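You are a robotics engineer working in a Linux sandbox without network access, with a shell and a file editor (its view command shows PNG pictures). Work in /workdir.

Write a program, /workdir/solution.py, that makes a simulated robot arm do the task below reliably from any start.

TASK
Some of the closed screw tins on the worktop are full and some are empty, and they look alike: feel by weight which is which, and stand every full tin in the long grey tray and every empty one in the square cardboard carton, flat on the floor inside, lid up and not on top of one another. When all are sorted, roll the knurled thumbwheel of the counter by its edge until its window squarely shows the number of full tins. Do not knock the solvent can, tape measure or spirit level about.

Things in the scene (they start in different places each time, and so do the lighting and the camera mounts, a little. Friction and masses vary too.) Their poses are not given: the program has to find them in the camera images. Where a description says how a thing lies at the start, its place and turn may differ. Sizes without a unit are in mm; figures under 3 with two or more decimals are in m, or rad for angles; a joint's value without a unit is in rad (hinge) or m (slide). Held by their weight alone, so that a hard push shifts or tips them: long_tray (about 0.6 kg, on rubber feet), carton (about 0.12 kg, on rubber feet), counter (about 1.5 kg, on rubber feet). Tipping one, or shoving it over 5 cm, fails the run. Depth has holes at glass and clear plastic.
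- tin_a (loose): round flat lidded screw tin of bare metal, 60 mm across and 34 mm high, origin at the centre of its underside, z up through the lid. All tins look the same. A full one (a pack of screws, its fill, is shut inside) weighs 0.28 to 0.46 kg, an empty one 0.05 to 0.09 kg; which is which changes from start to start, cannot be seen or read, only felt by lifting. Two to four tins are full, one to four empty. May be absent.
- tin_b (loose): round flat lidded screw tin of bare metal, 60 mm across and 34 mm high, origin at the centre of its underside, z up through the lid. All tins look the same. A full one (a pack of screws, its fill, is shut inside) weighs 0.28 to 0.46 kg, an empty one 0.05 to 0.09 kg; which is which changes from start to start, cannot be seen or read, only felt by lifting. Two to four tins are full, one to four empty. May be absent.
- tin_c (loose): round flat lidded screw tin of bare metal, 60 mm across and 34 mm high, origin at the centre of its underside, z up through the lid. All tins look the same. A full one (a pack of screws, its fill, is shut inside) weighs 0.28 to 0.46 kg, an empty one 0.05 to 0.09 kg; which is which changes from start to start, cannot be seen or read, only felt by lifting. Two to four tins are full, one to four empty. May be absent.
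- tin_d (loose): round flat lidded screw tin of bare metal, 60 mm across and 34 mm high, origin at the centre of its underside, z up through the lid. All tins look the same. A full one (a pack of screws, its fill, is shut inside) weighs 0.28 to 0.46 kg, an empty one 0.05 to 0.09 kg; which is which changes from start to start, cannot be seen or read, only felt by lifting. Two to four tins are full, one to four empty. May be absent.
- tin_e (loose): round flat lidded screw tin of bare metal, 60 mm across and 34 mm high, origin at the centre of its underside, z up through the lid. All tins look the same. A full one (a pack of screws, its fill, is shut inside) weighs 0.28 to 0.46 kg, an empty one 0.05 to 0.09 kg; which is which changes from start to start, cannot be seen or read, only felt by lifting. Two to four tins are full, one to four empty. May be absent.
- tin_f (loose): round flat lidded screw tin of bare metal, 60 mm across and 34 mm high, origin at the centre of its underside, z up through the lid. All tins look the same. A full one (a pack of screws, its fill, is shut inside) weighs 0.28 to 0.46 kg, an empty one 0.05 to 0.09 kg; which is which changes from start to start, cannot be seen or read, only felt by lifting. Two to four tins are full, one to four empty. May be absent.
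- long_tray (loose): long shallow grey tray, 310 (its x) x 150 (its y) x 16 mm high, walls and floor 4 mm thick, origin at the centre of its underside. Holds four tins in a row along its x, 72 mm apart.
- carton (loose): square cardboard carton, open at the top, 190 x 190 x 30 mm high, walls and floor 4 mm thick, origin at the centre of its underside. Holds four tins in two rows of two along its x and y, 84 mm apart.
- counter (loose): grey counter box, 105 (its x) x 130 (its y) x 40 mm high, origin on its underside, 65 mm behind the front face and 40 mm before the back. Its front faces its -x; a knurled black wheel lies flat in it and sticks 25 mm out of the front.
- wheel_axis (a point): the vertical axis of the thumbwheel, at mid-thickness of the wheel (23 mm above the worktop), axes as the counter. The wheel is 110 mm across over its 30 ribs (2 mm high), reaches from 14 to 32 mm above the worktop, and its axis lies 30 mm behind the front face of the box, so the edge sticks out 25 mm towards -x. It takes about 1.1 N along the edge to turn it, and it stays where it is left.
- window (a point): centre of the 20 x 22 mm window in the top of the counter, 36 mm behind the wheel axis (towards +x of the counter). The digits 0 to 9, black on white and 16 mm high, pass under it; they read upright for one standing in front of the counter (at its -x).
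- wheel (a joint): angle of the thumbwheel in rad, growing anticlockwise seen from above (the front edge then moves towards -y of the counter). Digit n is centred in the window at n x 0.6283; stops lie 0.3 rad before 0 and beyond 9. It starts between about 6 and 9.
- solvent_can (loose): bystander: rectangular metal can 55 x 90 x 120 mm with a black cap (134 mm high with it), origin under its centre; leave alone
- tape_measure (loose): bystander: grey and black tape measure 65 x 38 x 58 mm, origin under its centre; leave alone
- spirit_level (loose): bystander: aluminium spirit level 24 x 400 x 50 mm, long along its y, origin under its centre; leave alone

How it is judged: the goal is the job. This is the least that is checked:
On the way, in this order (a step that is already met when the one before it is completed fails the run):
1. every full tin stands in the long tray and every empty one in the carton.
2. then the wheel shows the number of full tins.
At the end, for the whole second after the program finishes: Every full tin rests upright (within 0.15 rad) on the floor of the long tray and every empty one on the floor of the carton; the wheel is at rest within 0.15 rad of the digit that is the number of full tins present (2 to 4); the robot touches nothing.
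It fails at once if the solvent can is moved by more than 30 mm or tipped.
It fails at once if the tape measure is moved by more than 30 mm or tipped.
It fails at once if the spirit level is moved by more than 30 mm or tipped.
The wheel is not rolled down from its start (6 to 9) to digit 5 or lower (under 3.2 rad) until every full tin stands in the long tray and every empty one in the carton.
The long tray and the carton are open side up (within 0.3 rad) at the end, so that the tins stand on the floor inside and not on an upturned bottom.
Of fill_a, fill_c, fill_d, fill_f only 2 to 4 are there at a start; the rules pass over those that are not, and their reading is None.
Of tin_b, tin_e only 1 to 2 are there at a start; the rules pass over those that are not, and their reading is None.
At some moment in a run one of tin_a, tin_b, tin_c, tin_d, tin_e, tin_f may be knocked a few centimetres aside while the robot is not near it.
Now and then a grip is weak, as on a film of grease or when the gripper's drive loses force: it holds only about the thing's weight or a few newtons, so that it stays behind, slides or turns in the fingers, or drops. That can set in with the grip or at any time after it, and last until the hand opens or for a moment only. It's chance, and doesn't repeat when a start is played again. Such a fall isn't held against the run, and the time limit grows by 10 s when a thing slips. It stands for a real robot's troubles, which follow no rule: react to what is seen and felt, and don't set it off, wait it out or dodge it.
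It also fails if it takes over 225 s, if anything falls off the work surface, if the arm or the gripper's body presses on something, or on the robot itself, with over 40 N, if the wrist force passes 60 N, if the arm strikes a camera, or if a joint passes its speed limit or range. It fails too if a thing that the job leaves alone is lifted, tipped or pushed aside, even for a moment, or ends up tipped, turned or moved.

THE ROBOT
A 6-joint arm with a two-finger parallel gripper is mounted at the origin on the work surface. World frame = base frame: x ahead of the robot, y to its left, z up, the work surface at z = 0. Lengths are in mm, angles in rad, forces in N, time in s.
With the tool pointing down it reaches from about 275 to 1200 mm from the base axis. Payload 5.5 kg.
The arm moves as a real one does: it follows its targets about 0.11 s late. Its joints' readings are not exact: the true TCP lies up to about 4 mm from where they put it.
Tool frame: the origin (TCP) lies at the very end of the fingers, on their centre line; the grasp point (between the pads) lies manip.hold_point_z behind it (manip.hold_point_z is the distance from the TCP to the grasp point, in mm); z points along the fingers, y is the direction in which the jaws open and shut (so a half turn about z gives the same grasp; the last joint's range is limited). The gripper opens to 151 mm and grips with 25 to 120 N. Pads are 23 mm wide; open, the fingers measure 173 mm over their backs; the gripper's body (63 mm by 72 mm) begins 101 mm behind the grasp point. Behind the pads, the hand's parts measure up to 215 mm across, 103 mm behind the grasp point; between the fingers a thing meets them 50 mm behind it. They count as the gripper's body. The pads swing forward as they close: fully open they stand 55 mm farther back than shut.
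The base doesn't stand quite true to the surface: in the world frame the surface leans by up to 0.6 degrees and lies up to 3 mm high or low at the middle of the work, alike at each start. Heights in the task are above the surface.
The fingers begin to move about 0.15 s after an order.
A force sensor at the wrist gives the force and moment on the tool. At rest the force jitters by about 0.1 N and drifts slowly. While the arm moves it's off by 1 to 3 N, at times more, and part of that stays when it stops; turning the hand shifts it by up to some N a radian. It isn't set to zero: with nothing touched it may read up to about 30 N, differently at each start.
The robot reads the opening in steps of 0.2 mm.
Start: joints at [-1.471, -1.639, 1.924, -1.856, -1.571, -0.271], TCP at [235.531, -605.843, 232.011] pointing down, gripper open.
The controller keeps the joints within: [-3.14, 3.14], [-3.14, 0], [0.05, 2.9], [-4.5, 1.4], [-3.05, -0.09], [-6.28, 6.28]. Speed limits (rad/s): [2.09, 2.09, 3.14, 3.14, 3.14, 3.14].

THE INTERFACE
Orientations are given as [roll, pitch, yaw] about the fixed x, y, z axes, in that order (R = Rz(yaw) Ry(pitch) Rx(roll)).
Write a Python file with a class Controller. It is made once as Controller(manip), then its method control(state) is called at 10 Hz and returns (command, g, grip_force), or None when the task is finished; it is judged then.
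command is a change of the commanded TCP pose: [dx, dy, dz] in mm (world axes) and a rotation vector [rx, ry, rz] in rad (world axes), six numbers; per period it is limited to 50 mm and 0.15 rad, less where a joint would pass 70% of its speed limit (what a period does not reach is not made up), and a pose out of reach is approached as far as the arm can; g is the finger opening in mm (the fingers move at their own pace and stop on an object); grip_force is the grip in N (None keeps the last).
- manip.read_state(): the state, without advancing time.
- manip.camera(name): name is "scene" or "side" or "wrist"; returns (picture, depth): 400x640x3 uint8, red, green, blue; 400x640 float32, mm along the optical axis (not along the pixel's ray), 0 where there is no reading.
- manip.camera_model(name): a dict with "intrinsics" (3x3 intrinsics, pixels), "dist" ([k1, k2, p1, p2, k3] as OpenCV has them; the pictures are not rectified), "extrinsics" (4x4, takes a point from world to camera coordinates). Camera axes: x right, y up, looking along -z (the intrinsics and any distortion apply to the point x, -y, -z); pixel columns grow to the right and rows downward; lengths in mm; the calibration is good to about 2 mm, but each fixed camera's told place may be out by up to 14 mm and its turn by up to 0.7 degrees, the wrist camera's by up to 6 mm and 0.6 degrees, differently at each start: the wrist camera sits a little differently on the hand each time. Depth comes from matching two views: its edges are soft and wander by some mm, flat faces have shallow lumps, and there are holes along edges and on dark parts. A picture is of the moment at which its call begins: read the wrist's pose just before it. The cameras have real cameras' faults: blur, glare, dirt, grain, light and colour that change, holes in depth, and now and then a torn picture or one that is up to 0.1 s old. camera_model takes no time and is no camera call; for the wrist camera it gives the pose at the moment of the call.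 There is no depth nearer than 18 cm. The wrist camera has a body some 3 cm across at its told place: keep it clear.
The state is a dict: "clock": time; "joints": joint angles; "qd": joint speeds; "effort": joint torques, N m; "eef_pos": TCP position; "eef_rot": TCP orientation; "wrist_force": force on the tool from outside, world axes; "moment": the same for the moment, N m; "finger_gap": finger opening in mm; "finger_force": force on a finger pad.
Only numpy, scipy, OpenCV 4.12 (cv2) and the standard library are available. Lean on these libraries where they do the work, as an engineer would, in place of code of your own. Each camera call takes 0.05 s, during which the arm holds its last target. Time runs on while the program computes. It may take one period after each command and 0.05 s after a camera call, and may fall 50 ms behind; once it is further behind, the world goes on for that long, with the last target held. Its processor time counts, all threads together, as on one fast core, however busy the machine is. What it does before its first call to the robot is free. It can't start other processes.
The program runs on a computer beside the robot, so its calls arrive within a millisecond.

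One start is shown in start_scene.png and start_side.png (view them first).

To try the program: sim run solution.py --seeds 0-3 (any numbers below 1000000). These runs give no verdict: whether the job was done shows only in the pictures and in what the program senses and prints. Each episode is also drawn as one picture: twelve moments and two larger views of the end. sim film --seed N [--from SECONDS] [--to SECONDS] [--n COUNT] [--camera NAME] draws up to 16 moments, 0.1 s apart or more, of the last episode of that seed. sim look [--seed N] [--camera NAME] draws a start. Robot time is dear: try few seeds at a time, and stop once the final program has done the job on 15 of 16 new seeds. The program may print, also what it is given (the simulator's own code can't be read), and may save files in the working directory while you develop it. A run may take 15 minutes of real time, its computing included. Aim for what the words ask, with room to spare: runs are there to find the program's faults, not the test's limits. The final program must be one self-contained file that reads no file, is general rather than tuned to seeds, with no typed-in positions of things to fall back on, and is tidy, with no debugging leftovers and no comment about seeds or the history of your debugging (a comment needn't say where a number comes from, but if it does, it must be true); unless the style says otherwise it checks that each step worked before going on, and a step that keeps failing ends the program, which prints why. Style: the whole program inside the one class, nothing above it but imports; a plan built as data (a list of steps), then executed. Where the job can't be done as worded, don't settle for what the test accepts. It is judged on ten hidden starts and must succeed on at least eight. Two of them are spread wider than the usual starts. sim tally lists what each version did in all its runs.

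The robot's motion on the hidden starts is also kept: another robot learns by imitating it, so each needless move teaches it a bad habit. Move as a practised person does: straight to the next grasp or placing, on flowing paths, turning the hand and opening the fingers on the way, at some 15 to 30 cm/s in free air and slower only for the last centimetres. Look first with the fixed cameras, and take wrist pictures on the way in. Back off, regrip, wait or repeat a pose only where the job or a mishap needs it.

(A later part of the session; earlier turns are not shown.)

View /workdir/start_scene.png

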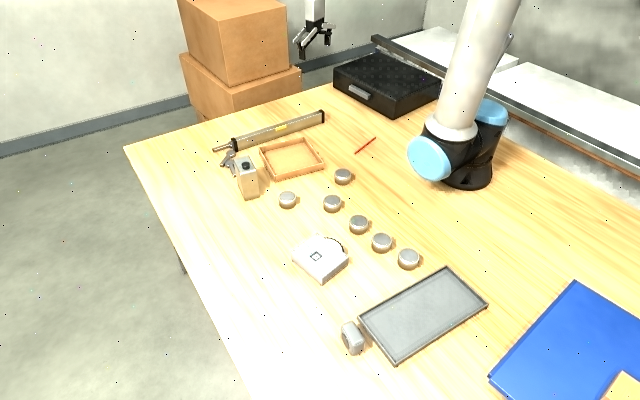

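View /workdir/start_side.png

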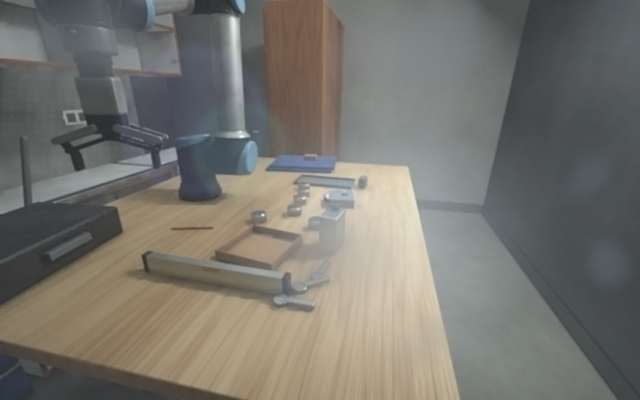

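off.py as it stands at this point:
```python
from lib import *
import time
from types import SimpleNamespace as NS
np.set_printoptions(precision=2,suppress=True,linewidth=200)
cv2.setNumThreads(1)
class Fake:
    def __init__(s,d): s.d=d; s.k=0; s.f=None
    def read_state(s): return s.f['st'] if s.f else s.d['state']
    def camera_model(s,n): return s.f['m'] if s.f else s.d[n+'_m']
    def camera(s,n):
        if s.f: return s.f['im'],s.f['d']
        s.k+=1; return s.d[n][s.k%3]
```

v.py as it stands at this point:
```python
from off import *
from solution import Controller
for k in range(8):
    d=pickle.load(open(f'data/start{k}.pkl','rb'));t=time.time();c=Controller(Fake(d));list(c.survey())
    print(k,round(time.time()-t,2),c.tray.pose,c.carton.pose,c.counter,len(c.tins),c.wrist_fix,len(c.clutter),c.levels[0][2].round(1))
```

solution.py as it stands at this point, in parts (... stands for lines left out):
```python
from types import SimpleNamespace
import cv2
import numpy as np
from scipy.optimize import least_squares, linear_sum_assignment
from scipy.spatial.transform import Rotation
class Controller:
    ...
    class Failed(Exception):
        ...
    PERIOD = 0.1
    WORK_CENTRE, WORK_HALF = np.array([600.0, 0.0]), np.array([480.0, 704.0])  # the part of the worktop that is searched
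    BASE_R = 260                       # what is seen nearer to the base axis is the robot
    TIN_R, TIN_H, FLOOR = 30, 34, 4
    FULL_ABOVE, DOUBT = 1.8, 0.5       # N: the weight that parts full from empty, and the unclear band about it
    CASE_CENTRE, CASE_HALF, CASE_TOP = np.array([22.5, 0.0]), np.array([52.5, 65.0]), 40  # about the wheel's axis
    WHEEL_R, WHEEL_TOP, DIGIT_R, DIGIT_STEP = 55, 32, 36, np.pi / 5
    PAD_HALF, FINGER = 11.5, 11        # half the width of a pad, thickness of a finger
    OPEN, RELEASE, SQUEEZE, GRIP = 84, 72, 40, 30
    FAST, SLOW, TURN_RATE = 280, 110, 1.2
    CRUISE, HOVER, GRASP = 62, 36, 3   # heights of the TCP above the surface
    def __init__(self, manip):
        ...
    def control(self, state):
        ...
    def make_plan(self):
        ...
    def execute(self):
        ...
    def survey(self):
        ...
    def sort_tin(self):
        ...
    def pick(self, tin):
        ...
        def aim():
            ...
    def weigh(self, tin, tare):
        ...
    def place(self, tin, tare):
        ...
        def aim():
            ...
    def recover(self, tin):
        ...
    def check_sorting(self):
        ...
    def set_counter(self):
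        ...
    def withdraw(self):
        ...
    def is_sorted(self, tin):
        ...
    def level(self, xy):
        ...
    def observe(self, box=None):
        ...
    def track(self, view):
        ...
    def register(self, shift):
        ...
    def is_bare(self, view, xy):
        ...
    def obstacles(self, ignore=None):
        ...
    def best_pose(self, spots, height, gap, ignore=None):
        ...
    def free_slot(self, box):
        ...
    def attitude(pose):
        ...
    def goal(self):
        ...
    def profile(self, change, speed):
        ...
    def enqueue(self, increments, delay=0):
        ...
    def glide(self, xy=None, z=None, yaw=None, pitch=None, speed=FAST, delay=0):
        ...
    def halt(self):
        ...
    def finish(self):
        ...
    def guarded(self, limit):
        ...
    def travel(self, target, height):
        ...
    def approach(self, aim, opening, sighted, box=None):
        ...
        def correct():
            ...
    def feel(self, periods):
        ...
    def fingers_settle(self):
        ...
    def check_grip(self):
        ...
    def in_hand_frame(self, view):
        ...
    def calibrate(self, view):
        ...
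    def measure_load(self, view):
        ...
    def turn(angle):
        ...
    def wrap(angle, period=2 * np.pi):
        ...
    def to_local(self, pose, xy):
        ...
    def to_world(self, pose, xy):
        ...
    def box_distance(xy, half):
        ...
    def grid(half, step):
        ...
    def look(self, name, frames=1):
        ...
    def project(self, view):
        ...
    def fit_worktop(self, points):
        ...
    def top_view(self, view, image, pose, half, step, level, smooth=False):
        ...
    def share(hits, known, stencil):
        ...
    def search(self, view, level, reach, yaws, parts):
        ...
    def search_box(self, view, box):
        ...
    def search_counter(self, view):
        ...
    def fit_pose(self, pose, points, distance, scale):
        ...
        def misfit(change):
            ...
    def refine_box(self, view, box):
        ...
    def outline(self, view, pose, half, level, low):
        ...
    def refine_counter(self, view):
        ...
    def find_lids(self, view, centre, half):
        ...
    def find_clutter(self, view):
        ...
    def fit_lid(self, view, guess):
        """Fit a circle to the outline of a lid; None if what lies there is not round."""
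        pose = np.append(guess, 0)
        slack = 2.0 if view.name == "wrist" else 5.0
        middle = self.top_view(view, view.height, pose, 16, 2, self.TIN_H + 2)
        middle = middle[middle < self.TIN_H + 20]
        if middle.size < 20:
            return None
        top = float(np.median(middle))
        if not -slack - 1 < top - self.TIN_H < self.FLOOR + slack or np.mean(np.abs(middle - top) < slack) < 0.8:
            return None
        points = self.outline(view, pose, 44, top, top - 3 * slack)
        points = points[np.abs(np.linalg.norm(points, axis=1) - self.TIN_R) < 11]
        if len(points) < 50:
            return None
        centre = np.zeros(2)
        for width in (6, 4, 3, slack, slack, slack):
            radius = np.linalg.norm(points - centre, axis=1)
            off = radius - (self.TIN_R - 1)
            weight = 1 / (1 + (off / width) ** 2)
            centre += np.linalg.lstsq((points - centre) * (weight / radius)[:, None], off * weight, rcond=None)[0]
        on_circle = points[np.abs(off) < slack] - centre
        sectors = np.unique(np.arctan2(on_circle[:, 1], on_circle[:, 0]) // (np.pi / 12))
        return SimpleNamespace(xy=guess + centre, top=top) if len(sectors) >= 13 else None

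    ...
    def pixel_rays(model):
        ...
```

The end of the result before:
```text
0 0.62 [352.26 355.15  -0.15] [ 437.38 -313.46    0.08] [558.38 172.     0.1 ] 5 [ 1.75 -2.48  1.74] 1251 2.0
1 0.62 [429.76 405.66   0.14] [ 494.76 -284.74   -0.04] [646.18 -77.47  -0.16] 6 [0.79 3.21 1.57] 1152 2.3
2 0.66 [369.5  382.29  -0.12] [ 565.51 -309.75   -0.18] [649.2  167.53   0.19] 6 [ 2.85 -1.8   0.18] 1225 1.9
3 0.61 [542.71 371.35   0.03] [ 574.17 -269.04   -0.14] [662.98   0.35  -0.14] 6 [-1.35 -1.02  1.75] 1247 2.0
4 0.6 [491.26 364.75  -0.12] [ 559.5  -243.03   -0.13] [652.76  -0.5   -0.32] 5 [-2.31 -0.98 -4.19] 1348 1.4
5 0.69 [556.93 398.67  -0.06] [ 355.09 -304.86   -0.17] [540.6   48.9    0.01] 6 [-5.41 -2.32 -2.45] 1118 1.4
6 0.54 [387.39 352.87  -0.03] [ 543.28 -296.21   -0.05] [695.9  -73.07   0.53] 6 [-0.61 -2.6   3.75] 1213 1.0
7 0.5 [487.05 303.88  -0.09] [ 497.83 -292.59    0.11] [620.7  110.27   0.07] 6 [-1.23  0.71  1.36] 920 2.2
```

```bash
cd /workdir; cat > v.py <<'E'
from off import *
from solution import Controller
for k in (1,6,7):
    d=pickle.load(open(f'data/start{k}.pkl','rb'));t=time.time();c=Controller(Fake(d));list(c.survey())
    print(k,[(*t.xy.round().tolist(),round(t.top,1)) for t in c.tins])
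E
python3 v.py
```

```text
1 [(449.0, 75.0, 35.3), (554.0, 220.0, 34.4), (666.0, -218.0, 33.5), (515.0, -82.0, 34.1), (455.0, 233.0, 33.6), (520.0, 571.0, 35.4)]
6 [(477.0, 80.0, 33.8), (593.0, 113.0, 32.9), (505.0, 180.0, 33.4), (556.0, -78.0, 34.8), (489.0, -16.0, 33.5), (522.0, 570.0, 35.7)]
7 [(569.0, -20.0, 33.2), (429.0, 36.0, 32.9), (508.0, 81.0, 33.5), (432.0, -79.0, 34.8), (524.0, -120.0, 32.6), (501.0, 576.0, 35.9)]
```

```bash
cd /workdir; python3 - <<'E'
s=open('solution.py').read()
s=s.replace('''        return SimpleNamespace(xy=guess + centre, top=top) if len(sectors) >= 13 else None
''','''        around = self.top_view(view, view.height, np.append(guess + centre, 0), 44, 2, top)
        around = around[np.abs(np.linalg.norm(self.grid(44, 2), axis=-1) - self.TIN_R - 11) < 3]
        if len(sectors) < 13 or np.mean(np.abs(around - top) < 5) > 0.25:
            return None
        return SimpleNamespace(xy=guess + centre, top=top)
''')
open('solution.py','w').write(s)
E
python3 v.py
cat > x.py <<'E'
class Controller(Dev):
    def set_counter(s):
        c=s.counter
        yield from s.approach(lambda:np.append(s.to_world(s.counter,[-74,0]),s.counter[2]),0,lambda:True)
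        yield from s.finish(); yield; yield; yield
        v=s.look('wrist'); s.refine_counter(v); print(s.counter)
        s.glide(xy=s.to_world(s.counter,[-71,0]),yaw=s.counter[2],z=s.level(c[:2])+10); yield from s.finish(); yield; yield
        v=s.look('wrist'); s.refine_counter(v); print(s.counter)
        f0=yield from s.feel(3)
        x=-71
        while x<-60:
            x+=0.3; s.enqueue(np.r_[s.to_world(s.counter,[x,0])-s.goal()[:2],0,0,0][None]); yield; yield; yield
            F=(s.state['wrist_force']-f0)[:2]@s.turn(s.counter[2])
            print(round(x,1),s.to_local(s.counter,s.state['eef_pos'][:2]).round(2),F.round(1))
            if F[0]<-7: break
        for i in range(10):
            yield; print(((s.state['wrist_force']-f0)[:2]@s.turn(s.counter[2])).round(1),end='')
        s.look('wrist')
        s.glide(xy=s.to_world(s.counter,[-72,0])); yield from s.finish()
        v=s.look('wrist'); s.refine_counter(v); print(s.counter)
E
python3 mkdev.py x.py; sim run dev.py --seeds 2
```

```text
1 [(449.0, 75.0, 35.3), (554.0, 220.0, 34.4), (666.0, -218.0, 33.5), (515.0, -82.0, 34.1), (455.0, 233.0, 33.6)]
6 [(477.0, 80.0, 33.8), (593.0, 113.0, 32.9), (505.0, 180.0, 33.4), (556.0, -78.0, 34.8), (489.0, -16.0, 33.5)]
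7 [(569.0, -20.0, 33.2), (429.0, 36.0, 32.9), (508.0, 81.0, 33.5), (432.0, -79.0, 34.8), (524.0, -120.0, 32.6)]
seed 2: stopped at 53.40 s: the program stopped with an error, or used up its computing time (53.4 s, 0.4 s of it while the program computed)
  peaks (forces smoothed over 0.04 s; joint_speed as a share of its limit): {'wrist_N': 9.47, 'joint_speed': 0.32}
  printed:
    Traceback (most recent call last):
      File "/workdir/dev.py", line 719, in control
        pickle.dump((s.log,s.rec.fr,s.notes),open(f'data/run{k}.pkl','wb')); return None
        ~~~~~~~~~~~^^^^^^^^^^^^^^^^^^^^^^^^^^^^^^^^^^^^^^^^^^^^^^^^^^^^^^^^
    OSError: [Errno 27] File too large
    5.7 s: a tin of 3.80 N, full
    13.8 s: a tin of 3.61 N, full
    20.4 s: a tin of 3.95 N, full
    27.6 s: a tin of 0.73 N, empty
    35.0 s: a tin of 0.96 N, empty
    42.0 s, sort tin 6: the tin is not in the fingers
    [6.40975121e+02 1.47574406e+02 2.09282399e-01]
    [6.52572538e+02 1.50305124e+02 2.03813164e-01]
    -70.7 [-70.99  -0.08] [ 0. -0.]
    -70.4 [-7.045e+01  1.000e-02] [-0.2 -0.1]
    -70.1 [-7.011e+01 -3.000e-02] [-0.1  0.1]
    -69.8 [-6.984e+01 -3.000e-02] [-0.2 -0. ]
    -69.5 [-6.953e+01 -1.000e-02] [-0.1 -0.2]
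    -69.2 [-6.922e+01 -4.000e-02] [-0.2 -0.1]
    -68.9 [-6.895e+01 -2.000e-02] [-0.2 -0. ]
    -68.6 [-6.864e+01 -1.000e-02] [-0.2 -0.1]
    -68.3 [-6.836e+01 -1.000e-02] [-0.1 -0.1]
    -68.0 [-6.802e+01 -4.000e-02] [ 0.1 -0.1]
    -67.7 [-6.772e+01 -1.000e-02] [-0. -0.]
    -67.4 [-6.74e+01 -3.00e-02] [ 0. -0.]
    -67.1 [-6.713e+01 -4.000e-02] [-0.  -0.1]
    -66.8 [-6.682e+01 -3.000e-02] [-0.1 -0.1]
    -66.5 [-6.656e+01 -2.000e-02] [-0.1 -0.1]
    -66.2 [-6.637e+01 -4.000e-02] [-1.5 -0.3]
    -65.9 [-6.625e+01 -1.000e-02] [-4.3 -0.5]
    -65.6 [-6.616e+01 -2.000e-02] [-7.1 -0.2]
    [-7.1 -0.3][-7.1 -0.1][-7.1 -0.2][-7.1 -0.3][-7.1 -0.2][-7.3 -0.4][-7.  -0.5][-7.1 -0.2][-7.1 -0.3][-7.1 -0.2][6.52599850e+02 1.50307644e+02 2.05695866e-01]
    Done.
    run 0 fix [ 2.7 -2.1 -4. ] [ -2.7 -26.4] n 6
      final [614.   1.] 34.9  final [('tray', [106.0, -11.0])] 38.3  final [('carton', [35.0, 28.0])] 38.2  final [('carton', [-41.0, 25.0])] 38.2  final [('tray', [-37.0, -12.0])] 38.9  final [('tray', [31.0, -13.0])] 37.9
seed 2 drawn, picture: /workdir/pics/film_10_2.png
1 run
```

View /workdir/pics/film_10_2.png

```bash
cd /workdir; ls -la data; df -h . | tail -1; sim film --seed 2 --from 40 --to 43 --n 12
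```

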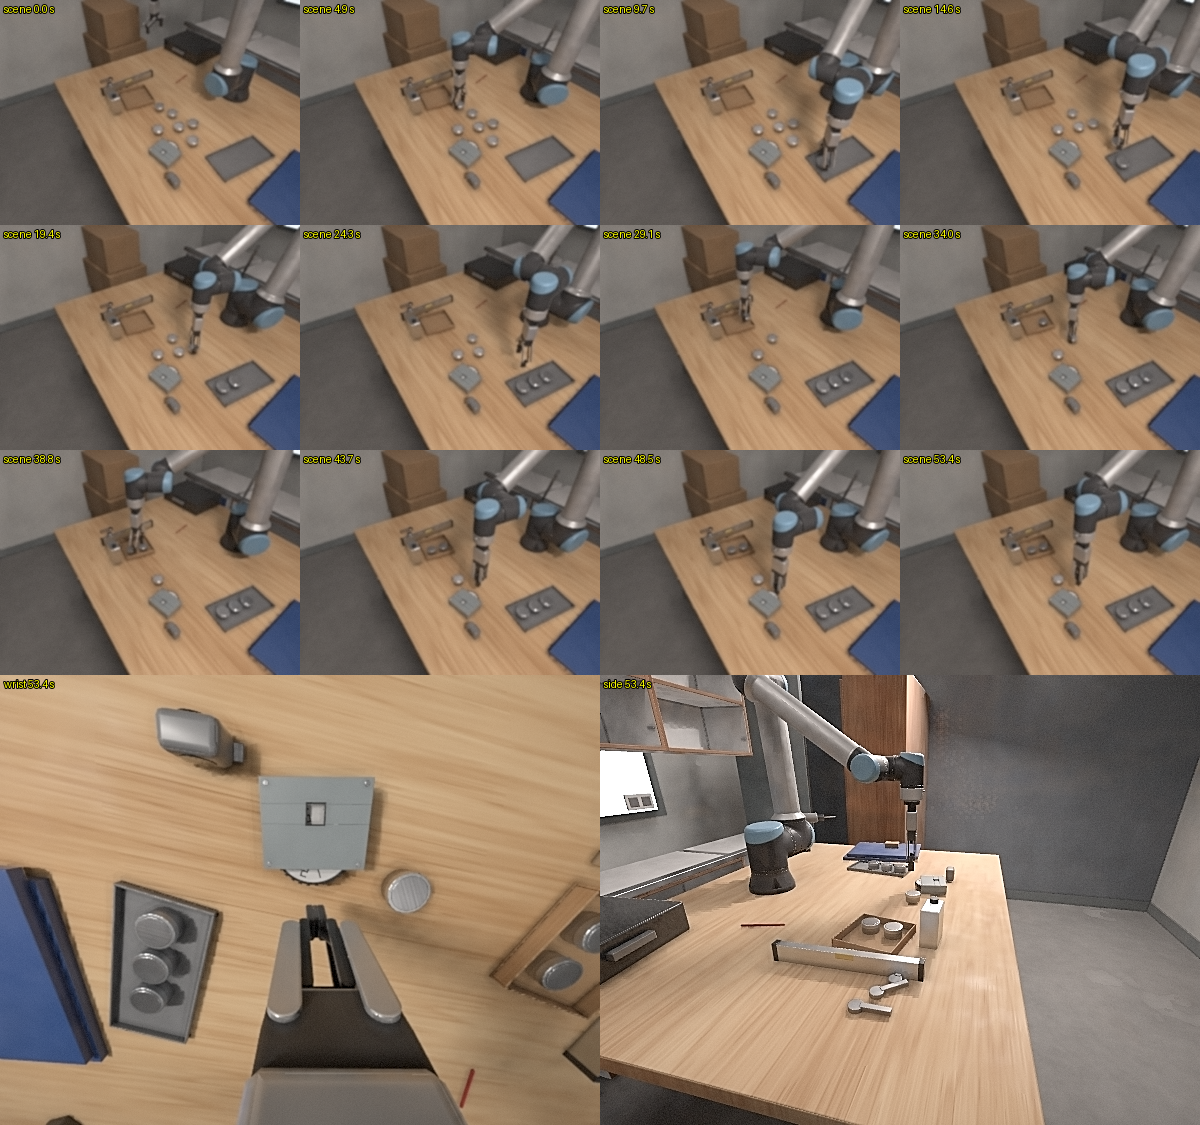

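```text
total 217952
drwxr-xr-x 2 agent agent     4096 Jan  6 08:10 .
drwxr-xr-x 4 agent agent     4096 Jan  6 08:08 ..
-rw-r--r-- 1 agent agent 26988796 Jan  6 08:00 e1.pkl
-rw-r--r-- 1 agent agent 67108864 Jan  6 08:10 run0.pkl
-rw-r--r-- 1 agent agent 16130770 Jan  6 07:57 start0.pkl
-rw-r--r-- 1 agent agent 16130770 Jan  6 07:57 start1.pkl
-rw-r--r-- 1 agent agent 16130770 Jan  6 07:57 start2.pkl
-rw-r--r-- 1 agent agent 16130770 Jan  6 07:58 start3.pkl
-rw-r--r-- 1 agent agent 16130770 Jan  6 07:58 start4.pkl
-rw-r--r-- 1 agent agent 16130770 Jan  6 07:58 start5.pkl
-rw-r--r-- 1 agent agent 16130770 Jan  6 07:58 start6.pkl
-rw-r--r-- 1 agent agent 16130770 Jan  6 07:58 start7.pkl
/dev/vda        252G  1.9G   80G   3% /
picture: /workdir/pics/part_0_2.png
```

```bash
cd /workdir; rm data/run0.pkl; python3 - <<'E'
s=open('mkdev.py').read()
s=s.replace("pickle.dump((s.log,s.rec.fr,s.notes),open(f'data/run{k}.pkl','wb')); return None","""pickle.dump((s.log,len(s.rec.fr),s.notes),open(f'data/run{k}.pkl','wb'))
            for i in range(0,len(s.rec.fr),25): pickle.dump(s.rec.fr[i:i+25],open(f'data/run{k}_{i}.pkl','wb'))
            return None""")
open('mkdev.py','w').write(s)
E
cat >> lib.py <<'E'
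def load(k):
    log,n,notes=pickle.load(open(f'data/run{k}.pkl','rb'));fr=[]
    for i in range(0,n,25): fr+=pickle.load(open(f'data/run{k}_{i}.pkl','rb'))
    return log,fr,notes
E
cat > x.py <<'E'
class Controller(Dev):
    def make_plan(s): return [("tin",s.sort_tin,1),("c",s.set_counter,1),("w",s.withdraw,1)]
    def register(s,shift): print('reg',shift,s.state['clock'],s.wrist_fix); super().register(shift)
    def at(s,th,r):
        return np.r_[s.to_world(s.counter,-r*np.array([np.cos(th),np.sin(th)])),s.z,s.counter[2]+th,0]
    def to(s,th,r): s.enqueue((s.at(th,r)-s.goal())[None])
    def set_counter(s):
        yield from s.approach(lambda:np.append(s.to_world(s.counter,[-74,0]),s.counter[2]),0,lambda:True)
        yield from s.finish(); yield; yield; yield
        v=s.look('wrist'); s.refine_counter(v); print(s.counter)
        s.z=s.level(s.counter[:2])+10
        p=s.at(0,71); s.glide(xy=p[:2],yaw=p[3],z=s.z); yield from s.finish(); yield; yield
        v=s.look('wrist'); s.refine_counter(v); print(s.counter)
        th=0
        for k in range(4):
            for d in s.profile(np.array([0,0,0,.7-th,0]),100)[:,3]:
                th+=d; s.to(th,70); yield
                s.notes.append((s.state['clock'],th,70,*(s.state['wrist_force'][:2]@s.turn(s.pose[3])),0))
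            r=67.8; s.to(th,r); yield; yield
            s.look('wrist')
            f0=yield from s.feel(2)
            f0=f0[:2]@s.turn(s.pose[3])
            def F():
                f=s.state['wrist_force'][:2]@s.turn(s.state['eef_rot'][2]); s.notes.append((s.state['clock'],th,r,*f,1)); return -(f-f0)[0]
            for i in range(30):
                f=F()
                if f>3: break
                r-=.3 if f<1 else .1; s.to(th,r); yield
            s.TURN_RATE=.7
            for i,d in enumerate(s.profile(np.array([0,0,0,-.7-th,0]),100)[:,3]):
                r+=np.clip(.035*(F()-5),-.2,.4); th+=d; s.to(th,r); yield
                if i%5==4 and k%2: s.look('wrist')
            s.TURN_RATE=1.2
            yield; F(); yield; F()
            s.look('wrist')
            s.to(th,70); yield; yield
            v=s.look('wrist');c=s.counter.copy(); s.refine_counter(v); print(s.counter,r); s.counter=c
E
python3 mkdev.py x.py; sim run dev.py --seeds 2
cat > v.py <<'E'
from off import *
log,fr,notes=load(0);N=np.array(notes)
plot([('th',N[:,1]),('r',N[:,2]),('F',N[:,3:5])],x=N[:,0],H=300)
E
python3 v.py
```

View /workdir/pics/p.png

```text
seed 2: ran (38.01 s, 0.71 s of it while the program computed)
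  peaks (forces smoothed over 0.04 s; joint_speed as a share of its limit): {'wrist_N': 9.94, 'joint_speed': 0.41}
  printed:
    reg [  0.63233535 -19.80642471] 3.0167 [ 2.65028494 -2.0990341  -2.26216224]
    reg [0.58089174 0.71551406] 3.4667 [ 2.64908674 -2.06255924 -3.5367781 ]
    reg [ 0.31165393 -0.85678062] 3.6167 [ 2.65028494 -2.05552891 -4.3598802 ]
    5.9 s: a tin of 3.80 N, full
    [6.47077463e+02 1.48976825e+02 2.03493906e-01]
    [6.52242780e+02 1.50224223e+02 2.08372570e-01]
    [6.52594452e+02 1.51227996e+02 2.00913008e-01] 65.20703310982451
    [6.52611402e+02 1.51193754e+02 2.00540221e-01] 65.34155656802452
    [6.52547442e+02 1.51205195e+02 1.99266877e-01] 65.06112647891895
    [6.54587326e+02 1.52859150e+02 1.77507984e-01] 64.52132305015333
    Done.
    run 0 fix [ 2.7 -2.1 -4.4] [  1.5 -19.9] n 6
      final [516. 174.] 34.4  final [('tray', [109.0, -4.0])] 38.9  final [471. -60.] 34.1  final [617.   6.] 34.6  final [510.  54.] 35.5
seed 2 drawn, picture: /workdir/pics/film_11_2.png
1 run
```

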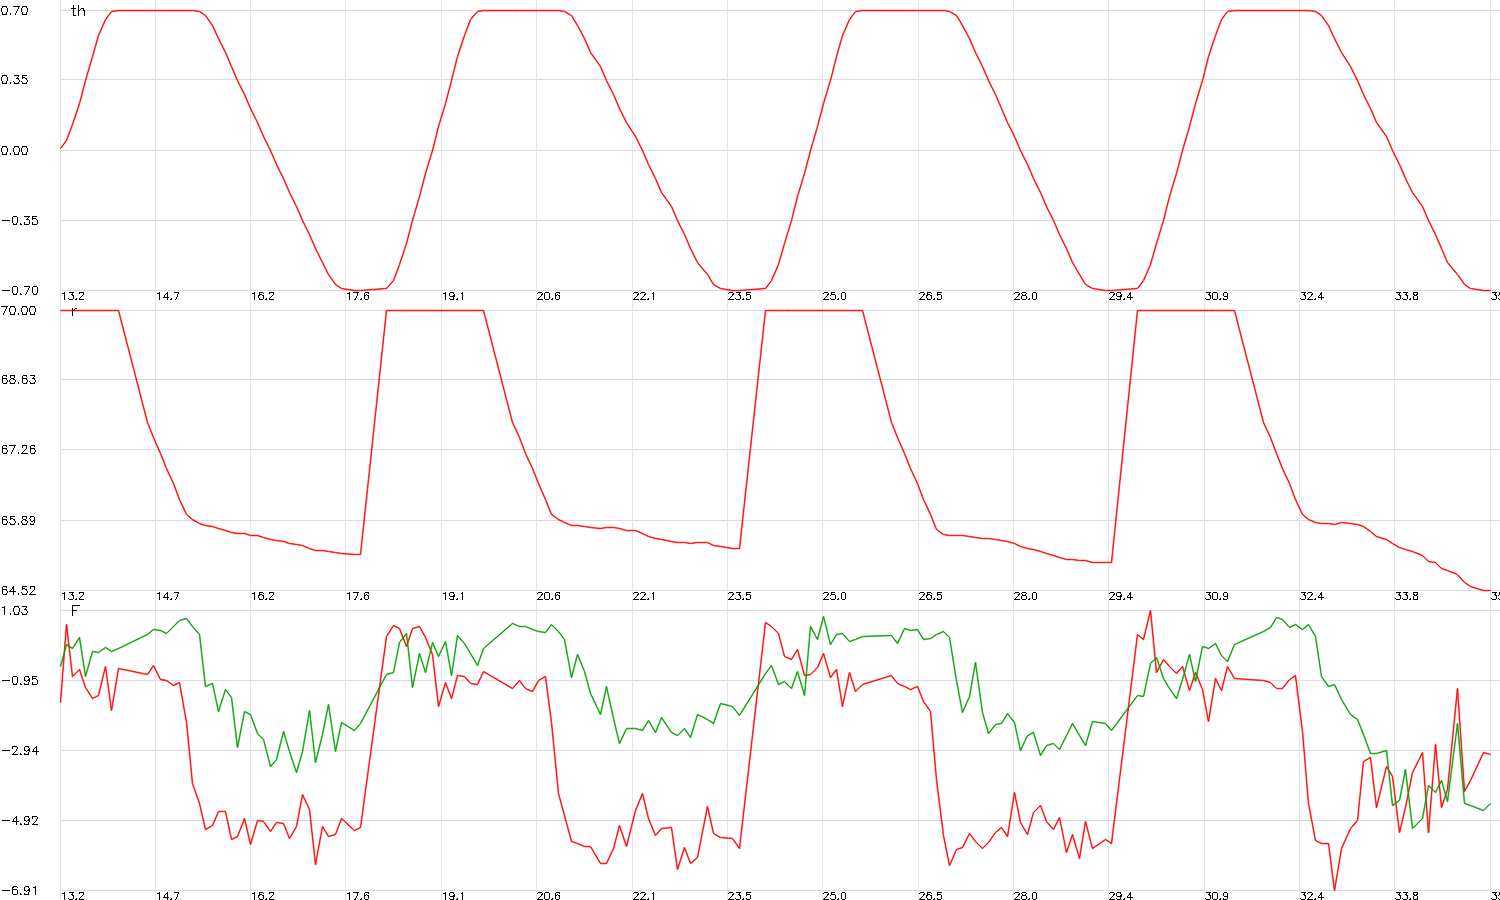

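```bash
cd /workdir; cat >> off.py <<'E'
def replay(C,f,d=None):
    global _c
    if '_c' not in globals():
        _c=C(Fake(pickle.load(open('data/start0.pkl','rb'))))
    c=_c;c.manip.f=f;c.wrist_fix=f['fix'];c.pose=f['pose'];c.opening=0;c.counter=f['counter'];c.state=f['st']
    return c,c.look(f['n'])
E
cat > v.py <<'E'
from off import *
from solution import Controller
log,fr,notes=load(0);out=[]
for f in fr:
    if f['n']!='wrist' or f['st']['clock']<12: continue
    c,v=replay(Controller,f);c.refine_counter(v)
    im=c.top_view(v,v.picture.astype(np.float32).mean(2),c.counter,60,.3,32,True)
    out.append(cv2.rotate(np.nan_to_num(im).astype(np.uint8)[::-1],cv2.ROTATE_90_COUNTERCLOCKWISE)[:,50:350])
print(len(out));out=out[:20]
cv2.imwrite('pics/h.png',np.vstack([np.hstack(out[i:i+5]) for i in range(0,20,5)]))
E
python3 v.py
```

View /workdir/pics/h.png

```text
22
```

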